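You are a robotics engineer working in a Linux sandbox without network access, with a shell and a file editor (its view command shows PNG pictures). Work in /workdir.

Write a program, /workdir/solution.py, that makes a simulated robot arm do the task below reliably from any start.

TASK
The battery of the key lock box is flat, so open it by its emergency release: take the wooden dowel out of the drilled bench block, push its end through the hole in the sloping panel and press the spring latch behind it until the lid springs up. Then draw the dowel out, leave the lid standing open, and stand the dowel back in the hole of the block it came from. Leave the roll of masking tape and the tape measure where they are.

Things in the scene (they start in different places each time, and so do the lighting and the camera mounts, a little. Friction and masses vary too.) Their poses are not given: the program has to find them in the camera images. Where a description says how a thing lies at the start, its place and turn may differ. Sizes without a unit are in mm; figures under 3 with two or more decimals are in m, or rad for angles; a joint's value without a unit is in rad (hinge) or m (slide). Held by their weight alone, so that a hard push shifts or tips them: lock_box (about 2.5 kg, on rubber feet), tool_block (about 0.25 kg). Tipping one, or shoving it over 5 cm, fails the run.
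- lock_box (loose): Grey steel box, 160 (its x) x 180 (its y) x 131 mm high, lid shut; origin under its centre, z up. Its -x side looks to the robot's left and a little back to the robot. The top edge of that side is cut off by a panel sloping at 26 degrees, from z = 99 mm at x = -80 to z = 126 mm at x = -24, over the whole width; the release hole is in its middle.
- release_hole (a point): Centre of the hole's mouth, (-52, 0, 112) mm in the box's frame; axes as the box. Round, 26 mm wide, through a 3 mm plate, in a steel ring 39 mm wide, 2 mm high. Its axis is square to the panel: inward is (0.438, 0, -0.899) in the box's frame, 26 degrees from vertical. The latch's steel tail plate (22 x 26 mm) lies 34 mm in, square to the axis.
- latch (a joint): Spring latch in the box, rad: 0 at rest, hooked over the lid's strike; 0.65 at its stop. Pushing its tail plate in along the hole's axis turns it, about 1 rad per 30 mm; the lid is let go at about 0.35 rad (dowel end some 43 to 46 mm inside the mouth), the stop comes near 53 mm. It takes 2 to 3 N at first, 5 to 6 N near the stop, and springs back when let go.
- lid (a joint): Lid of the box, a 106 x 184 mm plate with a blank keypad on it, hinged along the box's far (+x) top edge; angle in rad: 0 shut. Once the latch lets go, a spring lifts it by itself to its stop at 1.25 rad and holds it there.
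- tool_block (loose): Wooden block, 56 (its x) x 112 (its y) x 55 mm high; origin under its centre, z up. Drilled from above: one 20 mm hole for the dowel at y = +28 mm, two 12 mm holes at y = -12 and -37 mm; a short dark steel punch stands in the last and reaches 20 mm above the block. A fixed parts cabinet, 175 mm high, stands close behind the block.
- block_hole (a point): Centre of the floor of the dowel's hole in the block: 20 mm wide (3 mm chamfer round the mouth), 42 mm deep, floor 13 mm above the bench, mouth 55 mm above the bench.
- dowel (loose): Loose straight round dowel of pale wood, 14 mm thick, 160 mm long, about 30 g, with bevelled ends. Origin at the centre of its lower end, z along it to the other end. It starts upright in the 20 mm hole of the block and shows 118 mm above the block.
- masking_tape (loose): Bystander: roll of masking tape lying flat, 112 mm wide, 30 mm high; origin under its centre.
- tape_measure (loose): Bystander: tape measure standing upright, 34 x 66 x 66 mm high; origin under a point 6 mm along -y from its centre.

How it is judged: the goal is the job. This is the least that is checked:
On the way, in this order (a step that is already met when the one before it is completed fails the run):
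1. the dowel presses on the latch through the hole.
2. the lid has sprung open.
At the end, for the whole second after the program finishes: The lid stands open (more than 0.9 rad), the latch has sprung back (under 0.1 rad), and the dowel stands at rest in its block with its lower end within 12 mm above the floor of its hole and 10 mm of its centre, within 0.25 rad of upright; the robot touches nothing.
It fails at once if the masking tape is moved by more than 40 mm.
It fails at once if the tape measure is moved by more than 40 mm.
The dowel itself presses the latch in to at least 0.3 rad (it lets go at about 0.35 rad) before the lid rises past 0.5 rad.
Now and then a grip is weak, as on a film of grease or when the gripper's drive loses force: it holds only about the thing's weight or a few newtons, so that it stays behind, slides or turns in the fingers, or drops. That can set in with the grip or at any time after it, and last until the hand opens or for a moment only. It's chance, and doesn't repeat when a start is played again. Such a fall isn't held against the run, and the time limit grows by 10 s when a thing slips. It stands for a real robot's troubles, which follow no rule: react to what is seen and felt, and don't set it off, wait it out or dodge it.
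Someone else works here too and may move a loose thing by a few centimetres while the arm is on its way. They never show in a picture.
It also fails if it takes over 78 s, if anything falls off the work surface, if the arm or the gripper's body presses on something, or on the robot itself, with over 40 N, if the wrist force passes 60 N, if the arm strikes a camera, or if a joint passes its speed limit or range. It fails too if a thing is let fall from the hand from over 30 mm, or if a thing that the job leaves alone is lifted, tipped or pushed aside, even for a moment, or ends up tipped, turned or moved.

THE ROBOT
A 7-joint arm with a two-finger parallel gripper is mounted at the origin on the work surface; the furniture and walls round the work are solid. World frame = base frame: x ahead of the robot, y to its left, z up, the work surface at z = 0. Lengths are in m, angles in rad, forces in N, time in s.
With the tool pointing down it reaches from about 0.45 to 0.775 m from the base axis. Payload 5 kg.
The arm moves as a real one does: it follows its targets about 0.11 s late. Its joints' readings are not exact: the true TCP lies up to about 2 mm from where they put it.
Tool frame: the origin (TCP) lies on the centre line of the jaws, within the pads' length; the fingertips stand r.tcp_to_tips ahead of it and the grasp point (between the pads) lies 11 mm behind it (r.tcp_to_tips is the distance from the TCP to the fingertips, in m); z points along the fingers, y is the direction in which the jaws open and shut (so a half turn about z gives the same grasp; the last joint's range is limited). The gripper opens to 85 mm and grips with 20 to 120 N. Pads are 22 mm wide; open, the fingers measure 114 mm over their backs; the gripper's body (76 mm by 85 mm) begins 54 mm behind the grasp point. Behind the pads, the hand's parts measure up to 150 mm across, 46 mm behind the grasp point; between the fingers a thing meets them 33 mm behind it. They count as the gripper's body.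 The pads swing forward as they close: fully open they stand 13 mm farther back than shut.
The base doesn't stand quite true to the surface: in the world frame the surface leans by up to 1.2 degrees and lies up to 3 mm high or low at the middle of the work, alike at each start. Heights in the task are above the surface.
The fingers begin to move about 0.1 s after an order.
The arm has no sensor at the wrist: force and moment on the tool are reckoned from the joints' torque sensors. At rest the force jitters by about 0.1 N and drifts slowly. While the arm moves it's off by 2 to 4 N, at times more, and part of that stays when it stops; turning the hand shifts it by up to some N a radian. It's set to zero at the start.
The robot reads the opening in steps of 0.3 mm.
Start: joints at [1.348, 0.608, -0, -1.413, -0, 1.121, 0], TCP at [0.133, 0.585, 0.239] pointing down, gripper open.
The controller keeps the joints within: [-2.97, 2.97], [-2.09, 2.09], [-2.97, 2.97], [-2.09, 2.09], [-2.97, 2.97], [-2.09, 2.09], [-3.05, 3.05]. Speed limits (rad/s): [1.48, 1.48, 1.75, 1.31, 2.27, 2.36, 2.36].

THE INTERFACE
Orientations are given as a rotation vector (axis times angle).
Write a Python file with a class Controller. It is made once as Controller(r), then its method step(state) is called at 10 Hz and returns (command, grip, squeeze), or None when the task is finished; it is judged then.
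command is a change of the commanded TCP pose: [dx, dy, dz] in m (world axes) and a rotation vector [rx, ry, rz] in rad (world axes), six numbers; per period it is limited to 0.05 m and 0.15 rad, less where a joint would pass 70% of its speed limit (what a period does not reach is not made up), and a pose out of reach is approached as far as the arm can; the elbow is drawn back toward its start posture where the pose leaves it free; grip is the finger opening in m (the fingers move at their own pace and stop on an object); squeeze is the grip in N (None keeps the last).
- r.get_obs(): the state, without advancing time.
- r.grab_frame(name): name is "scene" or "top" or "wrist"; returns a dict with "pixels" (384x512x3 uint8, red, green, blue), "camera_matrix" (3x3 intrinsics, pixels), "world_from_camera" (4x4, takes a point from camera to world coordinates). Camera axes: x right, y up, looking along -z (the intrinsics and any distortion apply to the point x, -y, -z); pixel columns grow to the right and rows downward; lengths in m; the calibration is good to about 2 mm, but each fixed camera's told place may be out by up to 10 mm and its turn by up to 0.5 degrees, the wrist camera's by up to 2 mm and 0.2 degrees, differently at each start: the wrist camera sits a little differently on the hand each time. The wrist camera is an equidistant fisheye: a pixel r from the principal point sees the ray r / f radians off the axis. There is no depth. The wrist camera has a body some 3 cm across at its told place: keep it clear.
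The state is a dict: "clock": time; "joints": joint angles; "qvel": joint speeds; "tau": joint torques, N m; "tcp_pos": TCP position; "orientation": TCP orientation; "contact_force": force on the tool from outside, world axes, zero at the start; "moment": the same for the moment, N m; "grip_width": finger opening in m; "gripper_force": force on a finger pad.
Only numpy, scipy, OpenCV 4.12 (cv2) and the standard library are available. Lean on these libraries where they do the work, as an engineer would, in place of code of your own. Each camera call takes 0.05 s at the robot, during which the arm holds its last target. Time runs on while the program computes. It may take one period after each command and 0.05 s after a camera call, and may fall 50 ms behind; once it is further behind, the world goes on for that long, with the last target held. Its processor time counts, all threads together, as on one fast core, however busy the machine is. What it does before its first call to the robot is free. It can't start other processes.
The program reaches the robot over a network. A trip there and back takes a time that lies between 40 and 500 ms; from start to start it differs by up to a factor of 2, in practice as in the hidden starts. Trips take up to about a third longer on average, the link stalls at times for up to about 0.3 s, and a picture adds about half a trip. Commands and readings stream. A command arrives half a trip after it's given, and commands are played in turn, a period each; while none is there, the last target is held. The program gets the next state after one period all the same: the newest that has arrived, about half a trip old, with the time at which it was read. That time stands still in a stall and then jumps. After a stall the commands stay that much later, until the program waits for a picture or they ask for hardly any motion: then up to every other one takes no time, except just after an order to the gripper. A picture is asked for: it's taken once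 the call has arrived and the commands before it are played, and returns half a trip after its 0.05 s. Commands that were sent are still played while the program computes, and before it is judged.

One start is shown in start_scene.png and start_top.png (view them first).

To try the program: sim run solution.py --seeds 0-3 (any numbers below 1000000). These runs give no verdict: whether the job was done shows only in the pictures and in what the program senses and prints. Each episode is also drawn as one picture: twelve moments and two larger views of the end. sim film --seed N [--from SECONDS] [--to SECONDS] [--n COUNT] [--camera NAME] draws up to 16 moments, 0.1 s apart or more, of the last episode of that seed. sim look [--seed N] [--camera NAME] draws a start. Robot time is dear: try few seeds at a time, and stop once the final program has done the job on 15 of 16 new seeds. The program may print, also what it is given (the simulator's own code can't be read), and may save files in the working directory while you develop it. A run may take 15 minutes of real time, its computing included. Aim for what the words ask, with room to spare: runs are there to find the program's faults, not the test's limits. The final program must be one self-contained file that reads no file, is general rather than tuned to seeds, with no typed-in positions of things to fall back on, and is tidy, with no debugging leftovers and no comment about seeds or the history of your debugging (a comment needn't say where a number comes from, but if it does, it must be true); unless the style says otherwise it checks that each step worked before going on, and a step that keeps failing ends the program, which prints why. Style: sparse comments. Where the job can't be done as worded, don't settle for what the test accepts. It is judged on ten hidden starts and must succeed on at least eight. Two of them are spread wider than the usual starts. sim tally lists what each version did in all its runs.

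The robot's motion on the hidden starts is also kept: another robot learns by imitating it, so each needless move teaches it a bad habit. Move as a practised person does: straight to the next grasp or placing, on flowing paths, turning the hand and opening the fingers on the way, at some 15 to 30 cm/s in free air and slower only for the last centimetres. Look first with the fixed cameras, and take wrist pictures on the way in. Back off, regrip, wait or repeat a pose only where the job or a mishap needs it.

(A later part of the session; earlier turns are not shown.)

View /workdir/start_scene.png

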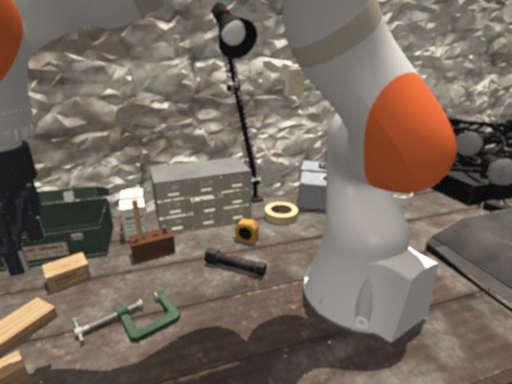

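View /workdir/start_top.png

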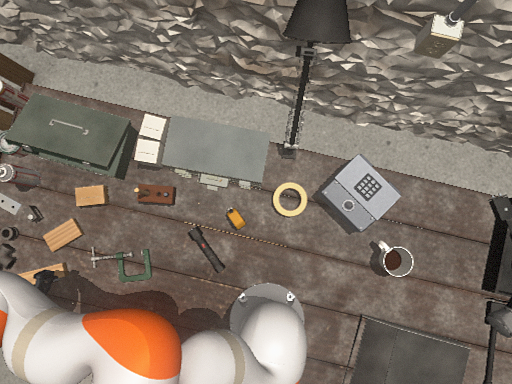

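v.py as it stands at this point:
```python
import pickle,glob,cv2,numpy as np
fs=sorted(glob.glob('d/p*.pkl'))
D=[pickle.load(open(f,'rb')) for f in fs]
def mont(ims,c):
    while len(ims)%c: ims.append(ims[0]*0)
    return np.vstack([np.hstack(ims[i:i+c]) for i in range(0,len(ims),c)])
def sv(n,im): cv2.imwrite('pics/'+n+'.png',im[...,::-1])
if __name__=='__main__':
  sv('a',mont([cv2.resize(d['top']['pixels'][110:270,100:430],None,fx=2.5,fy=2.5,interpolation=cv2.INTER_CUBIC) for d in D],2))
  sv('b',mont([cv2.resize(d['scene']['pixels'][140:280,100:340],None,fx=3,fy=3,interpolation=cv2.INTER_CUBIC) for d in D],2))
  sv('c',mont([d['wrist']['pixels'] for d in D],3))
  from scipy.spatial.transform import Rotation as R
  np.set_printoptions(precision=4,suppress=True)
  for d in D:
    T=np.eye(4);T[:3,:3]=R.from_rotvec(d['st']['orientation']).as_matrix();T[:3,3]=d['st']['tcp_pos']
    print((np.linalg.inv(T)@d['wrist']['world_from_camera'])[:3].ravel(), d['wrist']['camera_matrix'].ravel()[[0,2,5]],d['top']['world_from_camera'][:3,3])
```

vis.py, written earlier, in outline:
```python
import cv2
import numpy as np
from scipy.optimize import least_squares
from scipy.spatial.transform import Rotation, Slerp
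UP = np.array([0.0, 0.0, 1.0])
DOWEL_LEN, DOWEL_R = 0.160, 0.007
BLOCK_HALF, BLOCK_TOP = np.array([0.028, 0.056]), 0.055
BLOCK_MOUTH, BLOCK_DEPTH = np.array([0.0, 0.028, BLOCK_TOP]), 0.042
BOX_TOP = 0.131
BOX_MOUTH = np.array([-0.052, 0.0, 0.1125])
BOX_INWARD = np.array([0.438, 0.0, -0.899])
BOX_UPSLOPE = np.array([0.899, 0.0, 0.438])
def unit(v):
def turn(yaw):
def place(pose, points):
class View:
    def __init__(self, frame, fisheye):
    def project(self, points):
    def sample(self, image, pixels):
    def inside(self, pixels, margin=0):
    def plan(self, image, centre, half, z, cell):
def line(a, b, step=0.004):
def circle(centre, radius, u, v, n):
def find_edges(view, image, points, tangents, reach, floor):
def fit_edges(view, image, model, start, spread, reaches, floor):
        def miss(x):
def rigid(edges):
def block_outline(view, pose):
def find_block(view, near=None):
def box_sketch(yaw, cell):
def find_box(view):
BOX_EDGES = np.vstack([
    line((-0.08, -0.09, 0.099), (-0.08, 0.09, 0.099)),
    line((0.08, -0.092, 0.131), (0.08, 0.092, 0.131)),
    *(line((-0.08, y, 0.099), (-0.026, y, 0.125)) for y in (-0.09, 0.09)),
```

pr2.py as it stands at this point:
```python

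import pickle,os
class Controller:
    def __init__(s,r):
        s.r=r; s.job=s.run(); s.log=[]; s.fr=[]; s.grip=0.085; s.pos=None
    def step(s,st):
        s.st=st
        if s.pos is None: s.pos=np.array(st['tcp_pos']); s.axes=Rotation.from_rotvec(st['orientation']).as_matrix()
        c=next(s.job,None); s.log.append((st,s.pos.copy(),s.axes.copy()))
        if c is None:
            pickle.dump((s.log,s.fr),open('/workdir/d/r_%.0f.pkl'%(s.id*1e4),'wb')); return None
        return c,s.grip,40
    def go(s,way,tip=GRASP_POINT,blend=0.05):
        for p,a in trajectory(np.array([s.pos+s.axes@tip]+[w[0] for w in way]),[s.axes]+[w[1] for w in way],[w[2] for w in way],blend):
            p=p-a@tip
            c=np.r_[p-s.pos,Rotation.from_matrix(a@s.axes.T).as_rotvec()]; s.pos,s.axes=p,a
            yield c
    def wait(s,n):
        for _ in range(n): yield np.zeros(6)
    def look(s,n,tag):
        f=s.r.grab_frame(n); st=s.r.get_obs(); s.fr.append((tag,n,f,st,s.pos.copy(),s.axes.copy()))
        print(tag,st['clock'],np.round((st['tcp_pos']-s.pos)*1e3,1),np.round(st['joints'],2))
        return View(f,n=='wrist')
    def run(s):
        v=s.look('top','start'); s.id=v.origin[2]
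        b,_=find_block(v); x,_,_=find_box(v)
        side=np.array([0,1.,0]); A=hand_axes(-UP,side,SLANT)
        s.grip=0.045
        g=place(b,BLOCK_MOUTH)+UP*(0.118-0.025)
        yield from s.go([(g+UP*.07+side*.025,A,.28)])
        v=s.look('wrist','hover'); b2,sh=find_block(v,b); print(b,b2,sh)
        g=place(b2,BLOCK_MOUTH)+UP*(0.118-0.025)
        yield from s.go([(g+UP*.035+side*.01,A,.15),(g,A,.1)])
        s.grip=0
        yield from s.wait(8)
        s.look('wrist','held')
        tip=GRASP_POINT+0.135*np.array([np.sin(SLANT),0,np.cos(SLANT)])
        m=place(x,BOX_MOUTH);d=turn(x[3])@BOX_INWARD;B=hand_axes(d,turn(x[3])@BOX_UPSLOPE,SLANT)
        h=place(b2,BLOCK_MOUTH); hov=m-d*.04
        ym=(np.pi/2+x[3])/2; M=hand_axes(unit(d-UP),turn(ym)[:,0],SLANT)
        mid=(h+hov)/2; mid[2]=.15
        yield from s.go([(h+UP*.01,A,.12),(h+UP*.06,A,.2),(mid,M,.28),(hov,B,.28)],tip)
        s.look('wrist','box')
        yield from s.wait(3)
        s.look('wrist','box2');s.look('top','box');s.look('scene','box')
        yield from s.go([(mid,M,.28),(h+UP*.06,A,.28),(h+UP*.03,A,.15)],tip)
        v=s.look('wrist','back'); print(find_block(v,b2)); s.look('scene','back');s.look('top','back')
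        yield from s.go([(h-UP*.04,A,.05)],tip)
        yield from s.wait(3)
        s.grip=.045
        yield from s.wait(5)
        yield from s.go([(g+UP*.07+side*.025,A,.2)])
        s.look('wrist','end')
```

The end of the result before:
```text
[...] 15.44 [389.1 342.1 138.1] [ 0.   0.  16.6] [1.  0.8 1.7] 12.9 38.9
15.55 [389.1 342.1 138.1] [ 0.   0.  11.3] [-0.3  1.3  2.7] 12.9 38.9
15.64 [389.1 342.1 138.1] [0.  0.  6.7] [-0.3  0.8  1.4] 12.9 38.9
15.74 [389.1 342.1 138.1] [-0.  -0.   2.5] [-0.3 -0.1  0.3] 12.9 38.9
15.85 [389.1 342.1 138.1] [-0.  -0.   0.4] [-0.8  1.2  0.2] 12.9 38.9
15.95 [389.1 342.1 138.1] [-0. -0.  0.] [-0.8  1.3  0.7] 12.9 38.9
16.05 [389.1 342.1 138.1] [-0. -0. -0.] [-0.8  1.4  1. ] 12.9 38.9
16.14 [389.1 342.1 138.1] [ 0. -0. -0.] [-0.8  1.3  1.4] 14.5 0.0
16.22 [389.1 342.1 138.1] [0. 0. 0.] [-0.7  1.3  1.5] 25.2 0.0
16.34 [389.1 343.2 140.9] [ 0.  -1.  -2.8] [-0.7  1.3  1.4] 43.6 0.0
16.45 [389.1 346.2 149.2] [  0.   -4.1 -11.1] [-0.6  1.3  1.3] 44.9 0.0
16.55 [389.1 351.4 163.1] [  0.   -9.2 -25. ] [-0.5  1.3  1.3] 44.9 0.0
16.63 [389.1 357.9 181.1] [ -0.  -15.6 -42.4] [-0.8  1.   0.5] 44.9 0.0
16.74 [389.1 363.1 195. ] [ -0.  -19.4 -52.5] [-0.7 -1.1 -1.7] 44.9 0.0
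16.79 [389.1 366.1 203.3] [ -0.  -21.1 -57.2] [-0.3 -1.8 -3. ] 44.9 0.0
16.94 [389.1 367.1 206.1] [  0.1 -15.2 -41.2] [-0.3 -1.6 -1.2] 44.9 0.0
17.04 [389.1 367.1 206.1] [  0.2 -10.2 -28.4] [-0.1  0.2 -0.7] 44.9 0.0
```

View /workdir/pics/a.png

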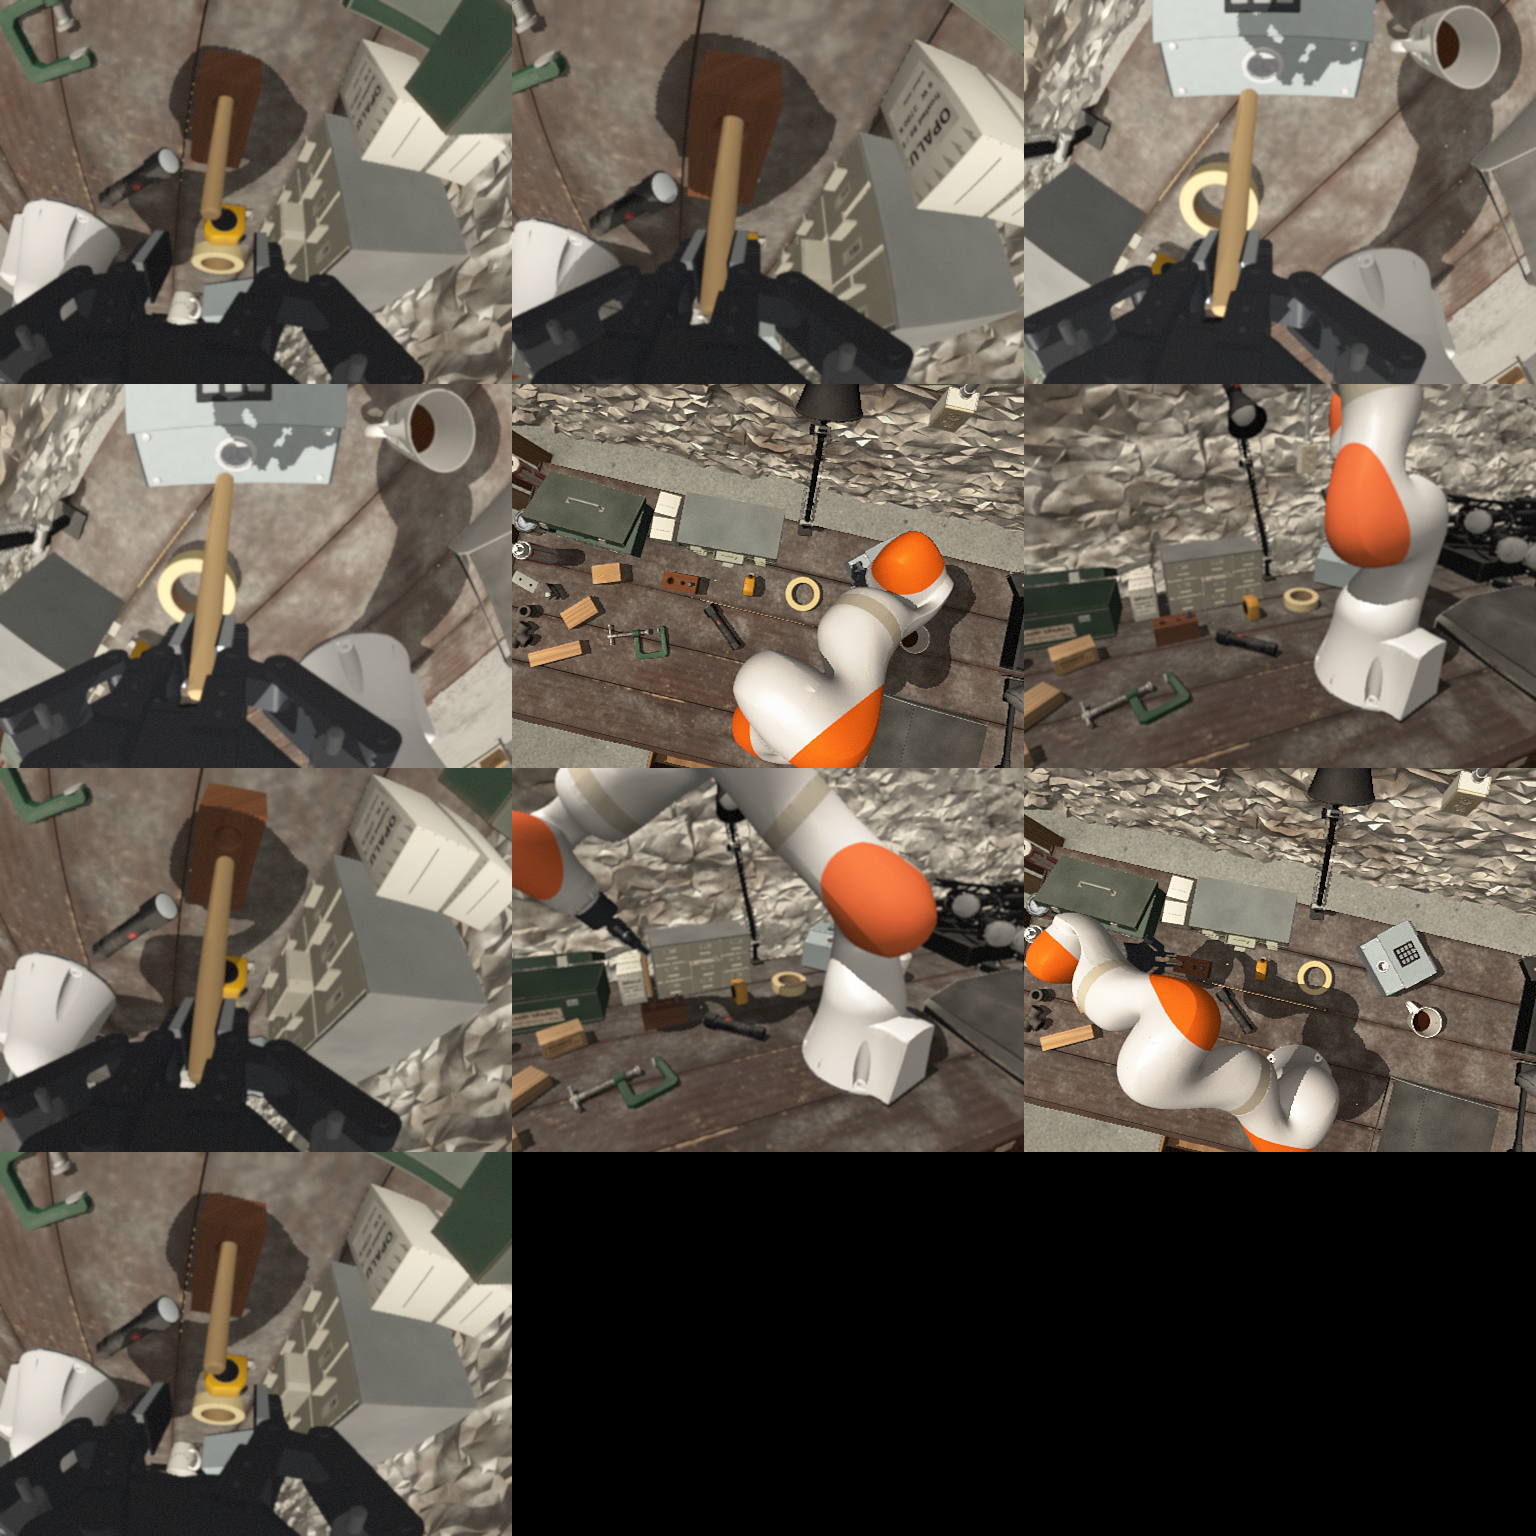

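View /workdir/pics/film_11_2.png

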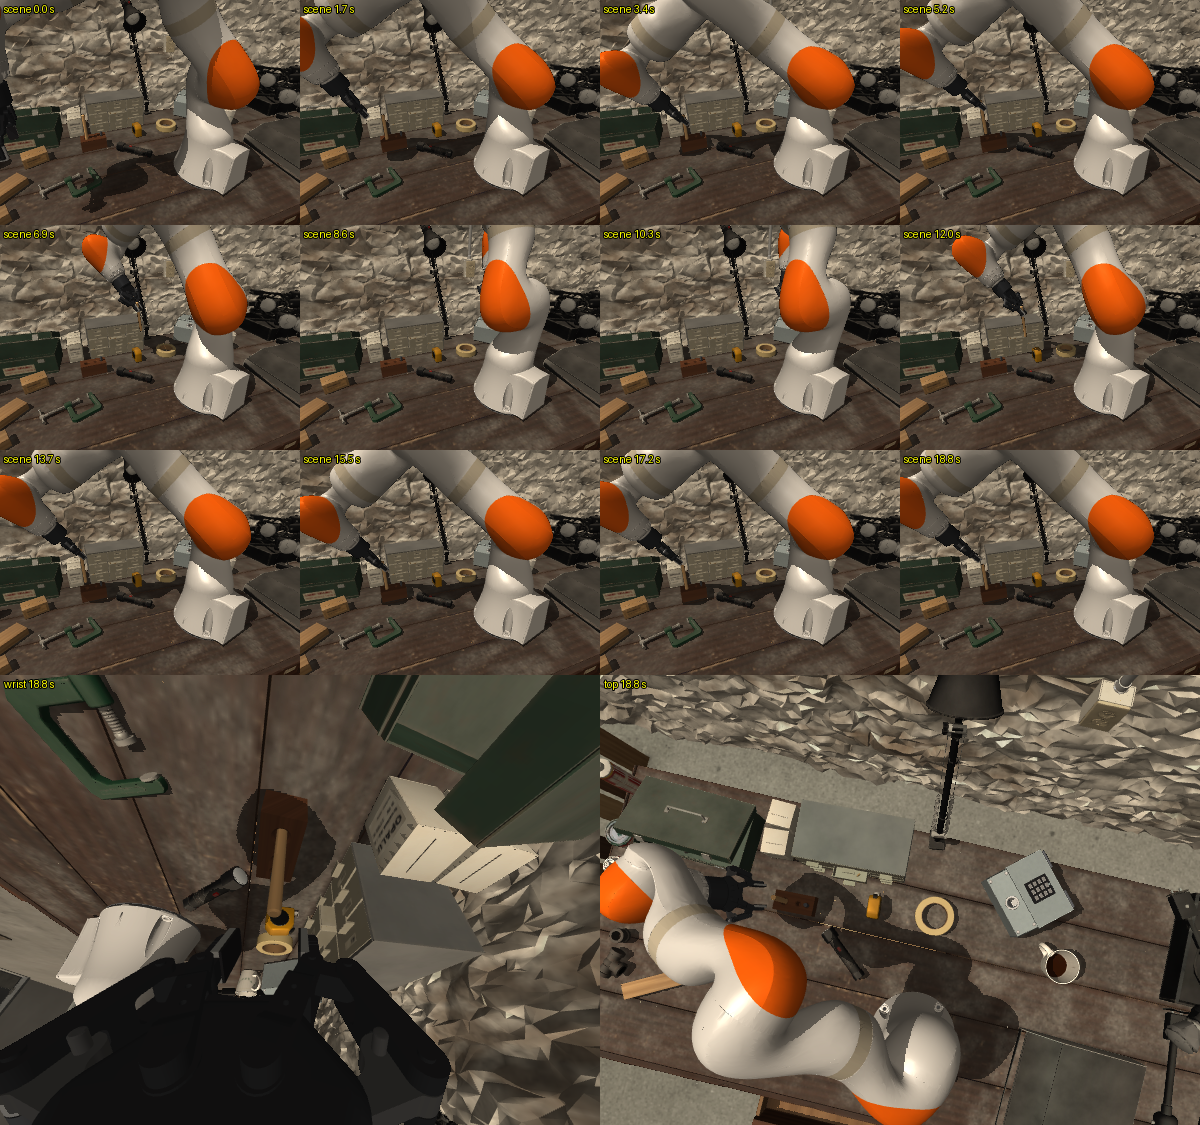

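```bash
cd /workdir; python3 - <<'E'
s=open('pr2.py').read()
i=s.index("        v=s.look('wrist','hover')")
s=s[:i]+"""        s.look('wrist','hover')
        tip=GRASP_POINT+0.135*np.array([np.sin(SLANT),0,np.cos(SLANT)])
        m=place(x,BOX_MOUTH);d=turn(x[3])@BOX_INWARD;B=hand_axes(d,turn(x[3])@BOX_UPSLOPE,SLANT)
        h=place(b,BLOCK_MOUTH); hov=m-d*.04
        ym=(np.pi/2+x[3])/2; M=hand_axes(unit(d-UP),turn(ym)[:,0],SLANT)
        mid=(h+hov)/2; mid[2]=.15
        yield from s.go([(mid,M,.28),(hov,B,.28)],tip)
        s.look('wrist','box')
"""
open('pr3.py','w').write(s.replace('/r_','/h_'))
E
cat vis.py mot.py pr3.py > probe.py; sim run probe.py --seeds 0-1 | grep -v drawn;  sim run probe.py --seeds 3-8 | grep -v drawn
cat > t4.py <<'E'
from v import *
from vis import *
H=[pickle.load(open(f,'rb'))[1] for f in sorted(glob.glob('d/h_*'))+glob.glob('d/r_*')]
if __name__=='__main__':
  ims=[]
  for fr in H:
    v=View(fr[1][2],True); ims+=[fr[1][2]['pixels'][:300,100:370],np.dstack([np.clip(v.red*400,0,255)]*3).astype('u1')[:300,100:370]]
  sv('a',mont(ims,6))
  sv('b',mont([cv2.resize([f for f in fr if f[0]=='box'][0][2]['pixels'][:150,90:390],None,fx=2,fy=2,interpolation=cv2.INTER_CUBIC) for fr in H],3))
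E
python3 t4.py
```

View /workdir/pics/a.png

View /workdir/pics/b.png

```text
seed 0: ran (7.09 s, 0.12 s of it while the program computed)
  peaks (forces smoothed over 0.04 s; joint_speed as a share of its limit): {'wrist_N': 1.66, 'joint_speed': 0.42}
  printed:
    start 0.2667 [-0. -0. -0.] [ 1.35  0.61 -0.   -1.41  0.    1.12 -0.  ]
    hover 2.2083 [-0.4  0.5  0. ] [ 1.13  0.82 -0.1  -1.3  -0.23  1.6  -0.47]
    box 5.675 [-0.1  0.3  0. ] [-0.04  0.33 -0.69 -1.89  0.31  1.2   0.28]
seed 1: ran (7.45 s, 0.17 s of it while the program computed)
  peaks (forces smoothed over 0.04 s; joint_speed as a share of its limit): {'wrist_N': 2.38, 'joint_speed': 0.4}
  printed:
    start 0.275 [0. 0. 0.] [ 1.35  0.61  0.   -1.41 -0.    1.12  0.  ]
    hover 2.9 [-0.1  0.1  0. ] [ 0.96  0.68 -0.18 -1.56 -0.33  1.4  -0.64]
    box 6.025 [-0.   0.2  0. ] [ 0.06  0.19 -0.7  -2.03  0.16  1.16  0.05]
2 run
seed 3: ran (7.08 s)
  peaks (forces smoothed over 0.04 s; joint_speed as a share of its limit): {'wrist_N': 1.48, 'joint_speed': 0.48}; upsets: ['lock_box was moved 25 mm at 5.3 s']
  printed:
    start 0.25 [ 0. -0.  0.] [ 1.35  0.61  0.   -1.41  0.    1.12 -0.  ]
    hover 2.3583 [-0.3  0.2 -0. ] [ 1.04  0.82 -0.14 -1.3  -0.27  1.56 -0.58]
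    box 5.6833 [-0.   0.3  0. ] [-0.12  0.3  -0.68 -1.91  0.23  1.19  0.02]
seed 4: ran (6.98 s)
  peaks (forces smoothed over 0.04 s; joint_speed as a share of its limit): {'wrist_N': 4.71, 'joint_speed': 0.41}
  printed:
    start 0.2417 [ 0. -0.  0.] [ 1.35  0.61  0.   -1.41 -0.    1.12 -0.  ]
    hover 2.175 [-0.5  0.3 -0. ] [ 1.05  0.93 -0.13 -1.09 -0.26  1.66 -0.58]
    box 5.6 [-0.1  0.4  0. ] [-0.03  0.27 -0.64 -1.94  0.27  1.17  0.33]
seed 5: ran (7.17 s, 0.05 s of it while the program computed)
  peaks (forces smoothed over 0.04 s; joint_speed as a share of its limit): {'wrist_N': 1.36, 'joint_speed': 0.4}
  printed:
    start 0.4167 [-0. -0. -0.] [ 1.35  0.61  0.   -1.41  0.    1.12 -0.  ]
    hover 2.4667 [-0.1  0.1 -0. ] [ 1.12  0.81 -0.11 -1.31 -0.24  1.59 -0.48]
    box 5.775 [-0.1  0.3  0. ] [ 0.07  0.27 -0.73 -1.96  0.27  1.17  0.26]
seed 6: ran (6.75 s)
  peaks (forces smoothed over 0.04 s; joint_speed as a share of its limit): {'wrist_N': 3.39, 'joint_speed': 0.47}
  printed:
    start 0.175 [ 0. -0. -0.] [ 1.35  0.61 -0.   -1.41 -0.    1.12  0.  ]
    hover 2.075 [-0.5  0.5  0. ] [ 1.14  0.82 -0.1  -1.3  -0.23  1.6  -0.46]
    box 5.375 [-0.1  0.7  0. ] [-0.06  0.31 -0.69 -1.91  0.26  1.19  0.13]
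seed 7: ran (6.62 s)
  peaks (forces smoothed over 0.04 s; joint_speed as a share of its limit): {'wrist_N': 3.37, 'joint_speed': 0.47}
  printed:
    start 0.1833 [-0.  0.  0.] [ 1.35  0.61  0.   -1.41 -0.    1.12  0.  ]
    hover 2.0 [-0.7  0.4 -0. ] [ 1.08  0.97 -0.12 -1.   -0.24  1.72 -0.55]
    box 5.2667 [-0.1  0.7  0.1] [ 0.07  0.27 -0.71 -1.96  0.27  1.17  0.29]
seed 8: ran (7.09 s)
  peaks (forces smoothed over 0.04 s; joint_speed as a share of its limit): {'wrist_N': 1.3, 'joint_speed': 0.43}
  printed:
    start 0.2583 [ 0.  0. -0.] [ 1.35  0.61  0.   -1.41 -0.    1.12 -0.  ]
    hover 2.6417 [-0.  0. -0.] [ 0.98  0.68 -0.17 -1.56 -0.32  1.41 -0.61]
    box 5.675 [0.  0.8 0.1] [ 0.03  0.22 -0.7  -2.    0.19  1.17  0.07]
6 run
```

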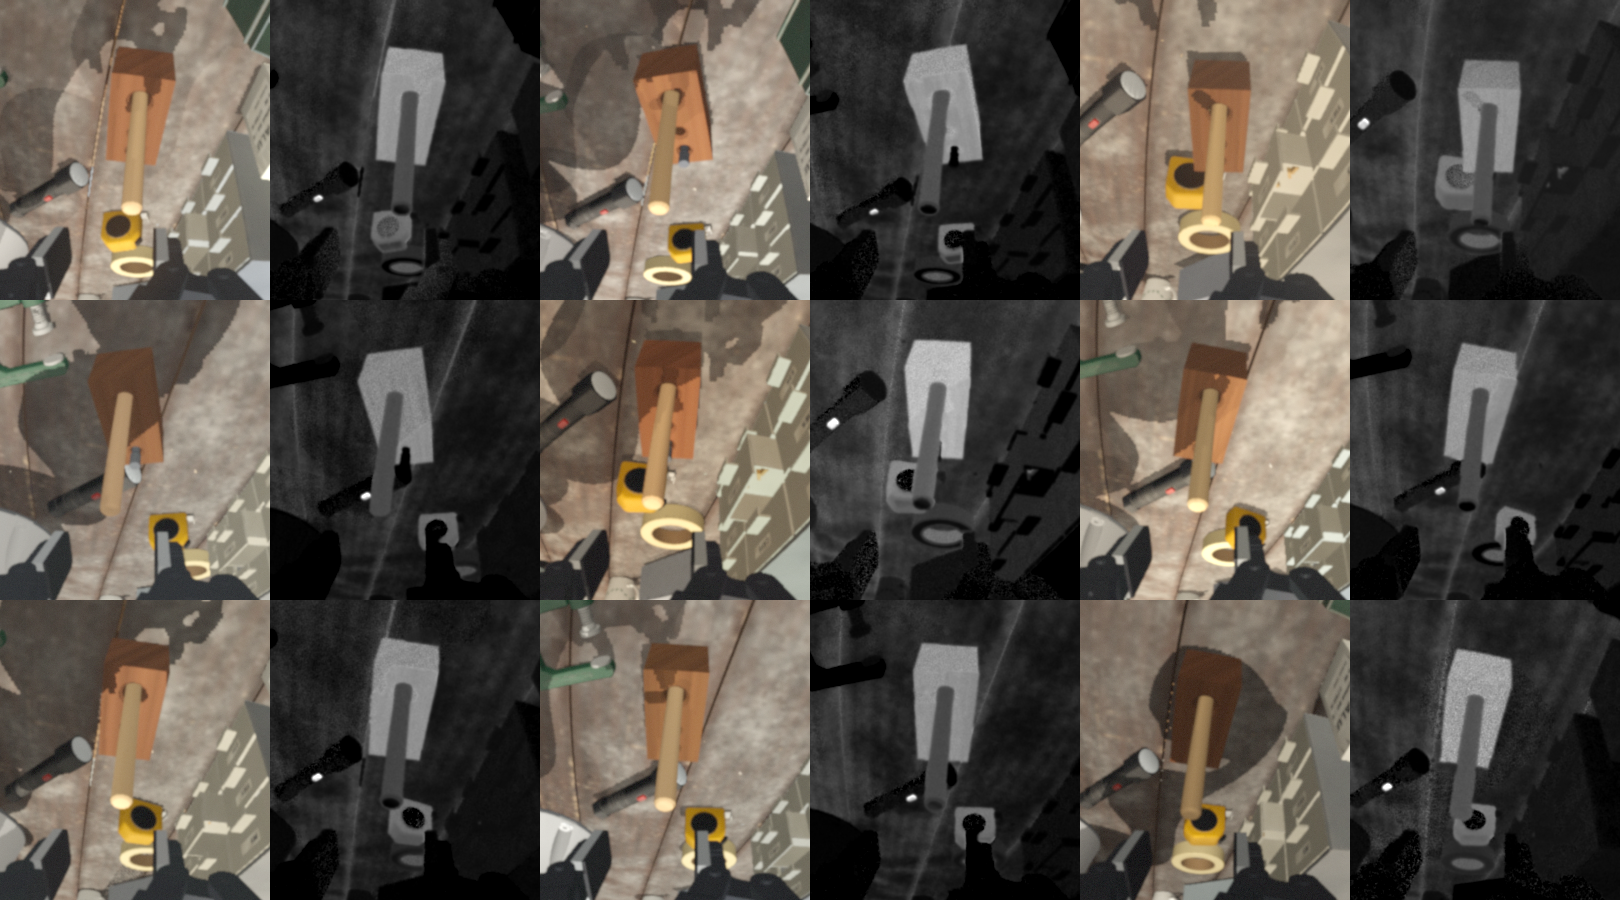

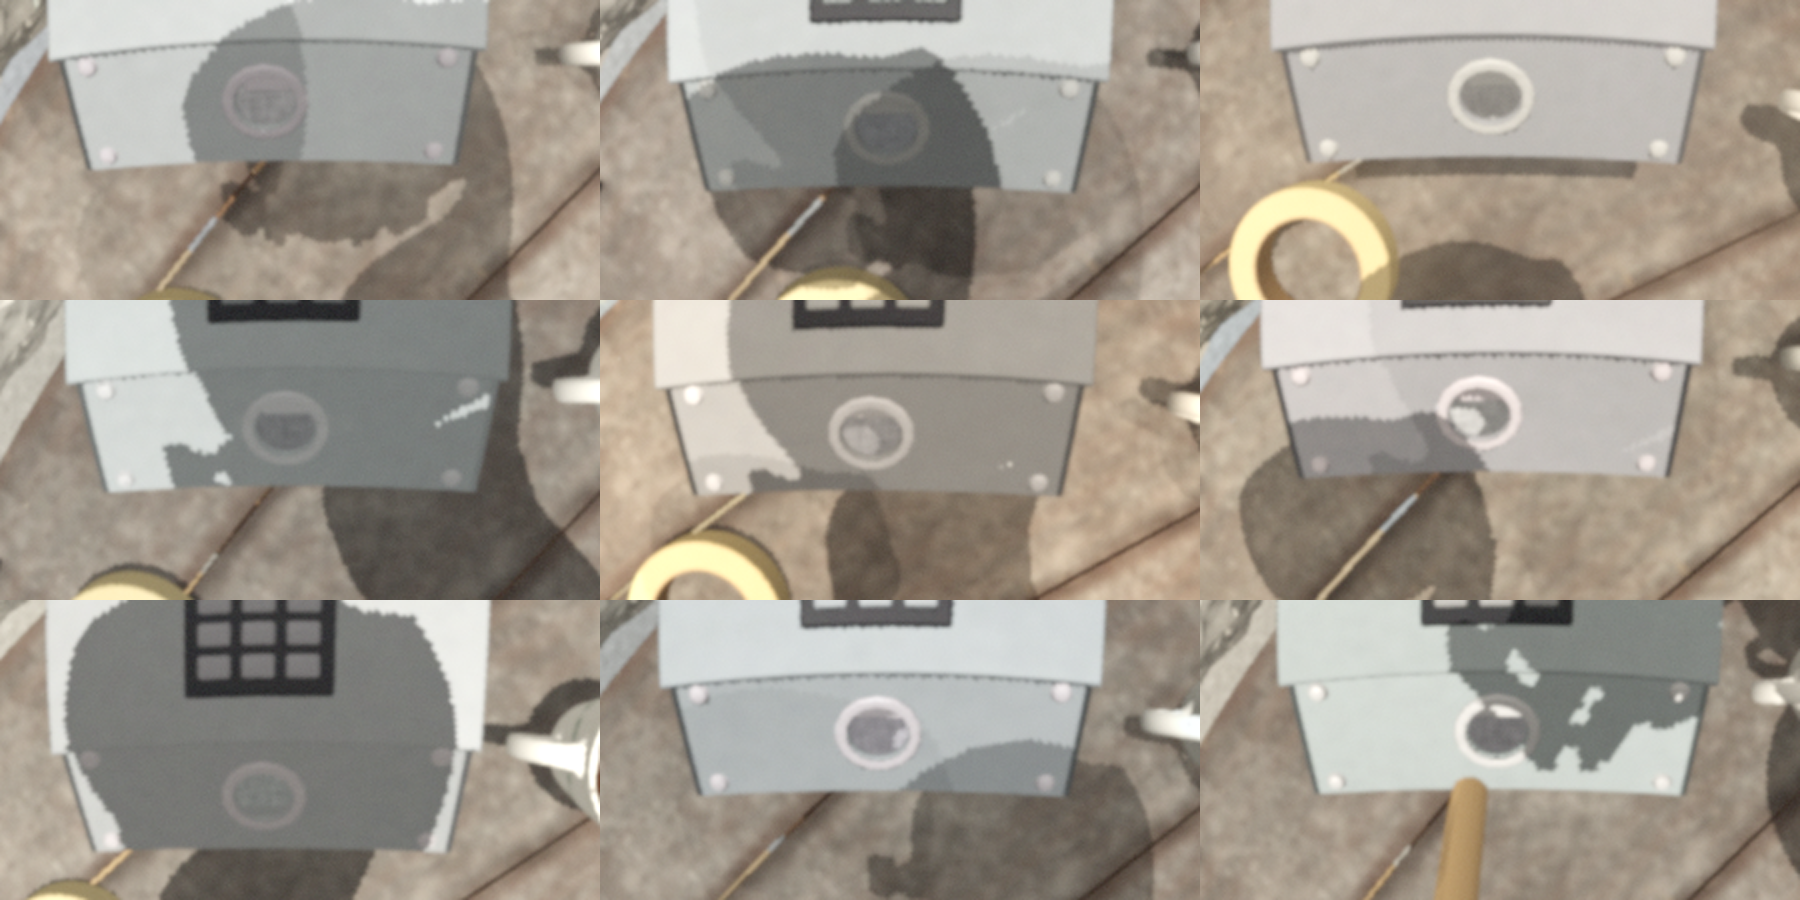

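```bash
cd /workdir; cat > t5.py <<'E'
from t4 import *
ims=[]
for fr in H:
    v=View([f for f in fr if f[0]=='box'][0][2],True);L=v.log
    for c,k in ((L[...,0]-L[...,1],900),(L[...,0]-L[...,2],500)):
        ims.append(cv2.resize(np.dstack([np.clip(c*k+70,0,255)]*3).astype('u1')[:130,90:390],None,fx=1.5,fy=1.5))
v=View([f for f in H[-1] if f[0]=='box'][0][2],True);L=v.log
sv('a',mont(ims,4))
ims=[]
for f in H[-1]:
  if f[1]=='wrist' and f[0] in('held','box','back'):
    v=View(f[2],True);L=v.log
    for im in (v.rgb,np.dstack([(L[...,1]-L[...,2])*400]*3)):
        ims.append(cv2.resize(np.clip(im,0,255).astype('u1')[50:340,165:265],None,fx=3,fy=3,interpolation=cv2.INTER_CUBIC))
sv('b',mont(ims,6))
E
python3 t5.py
```

View /workdir/pics/a.png

View /workdir/pics/b.png

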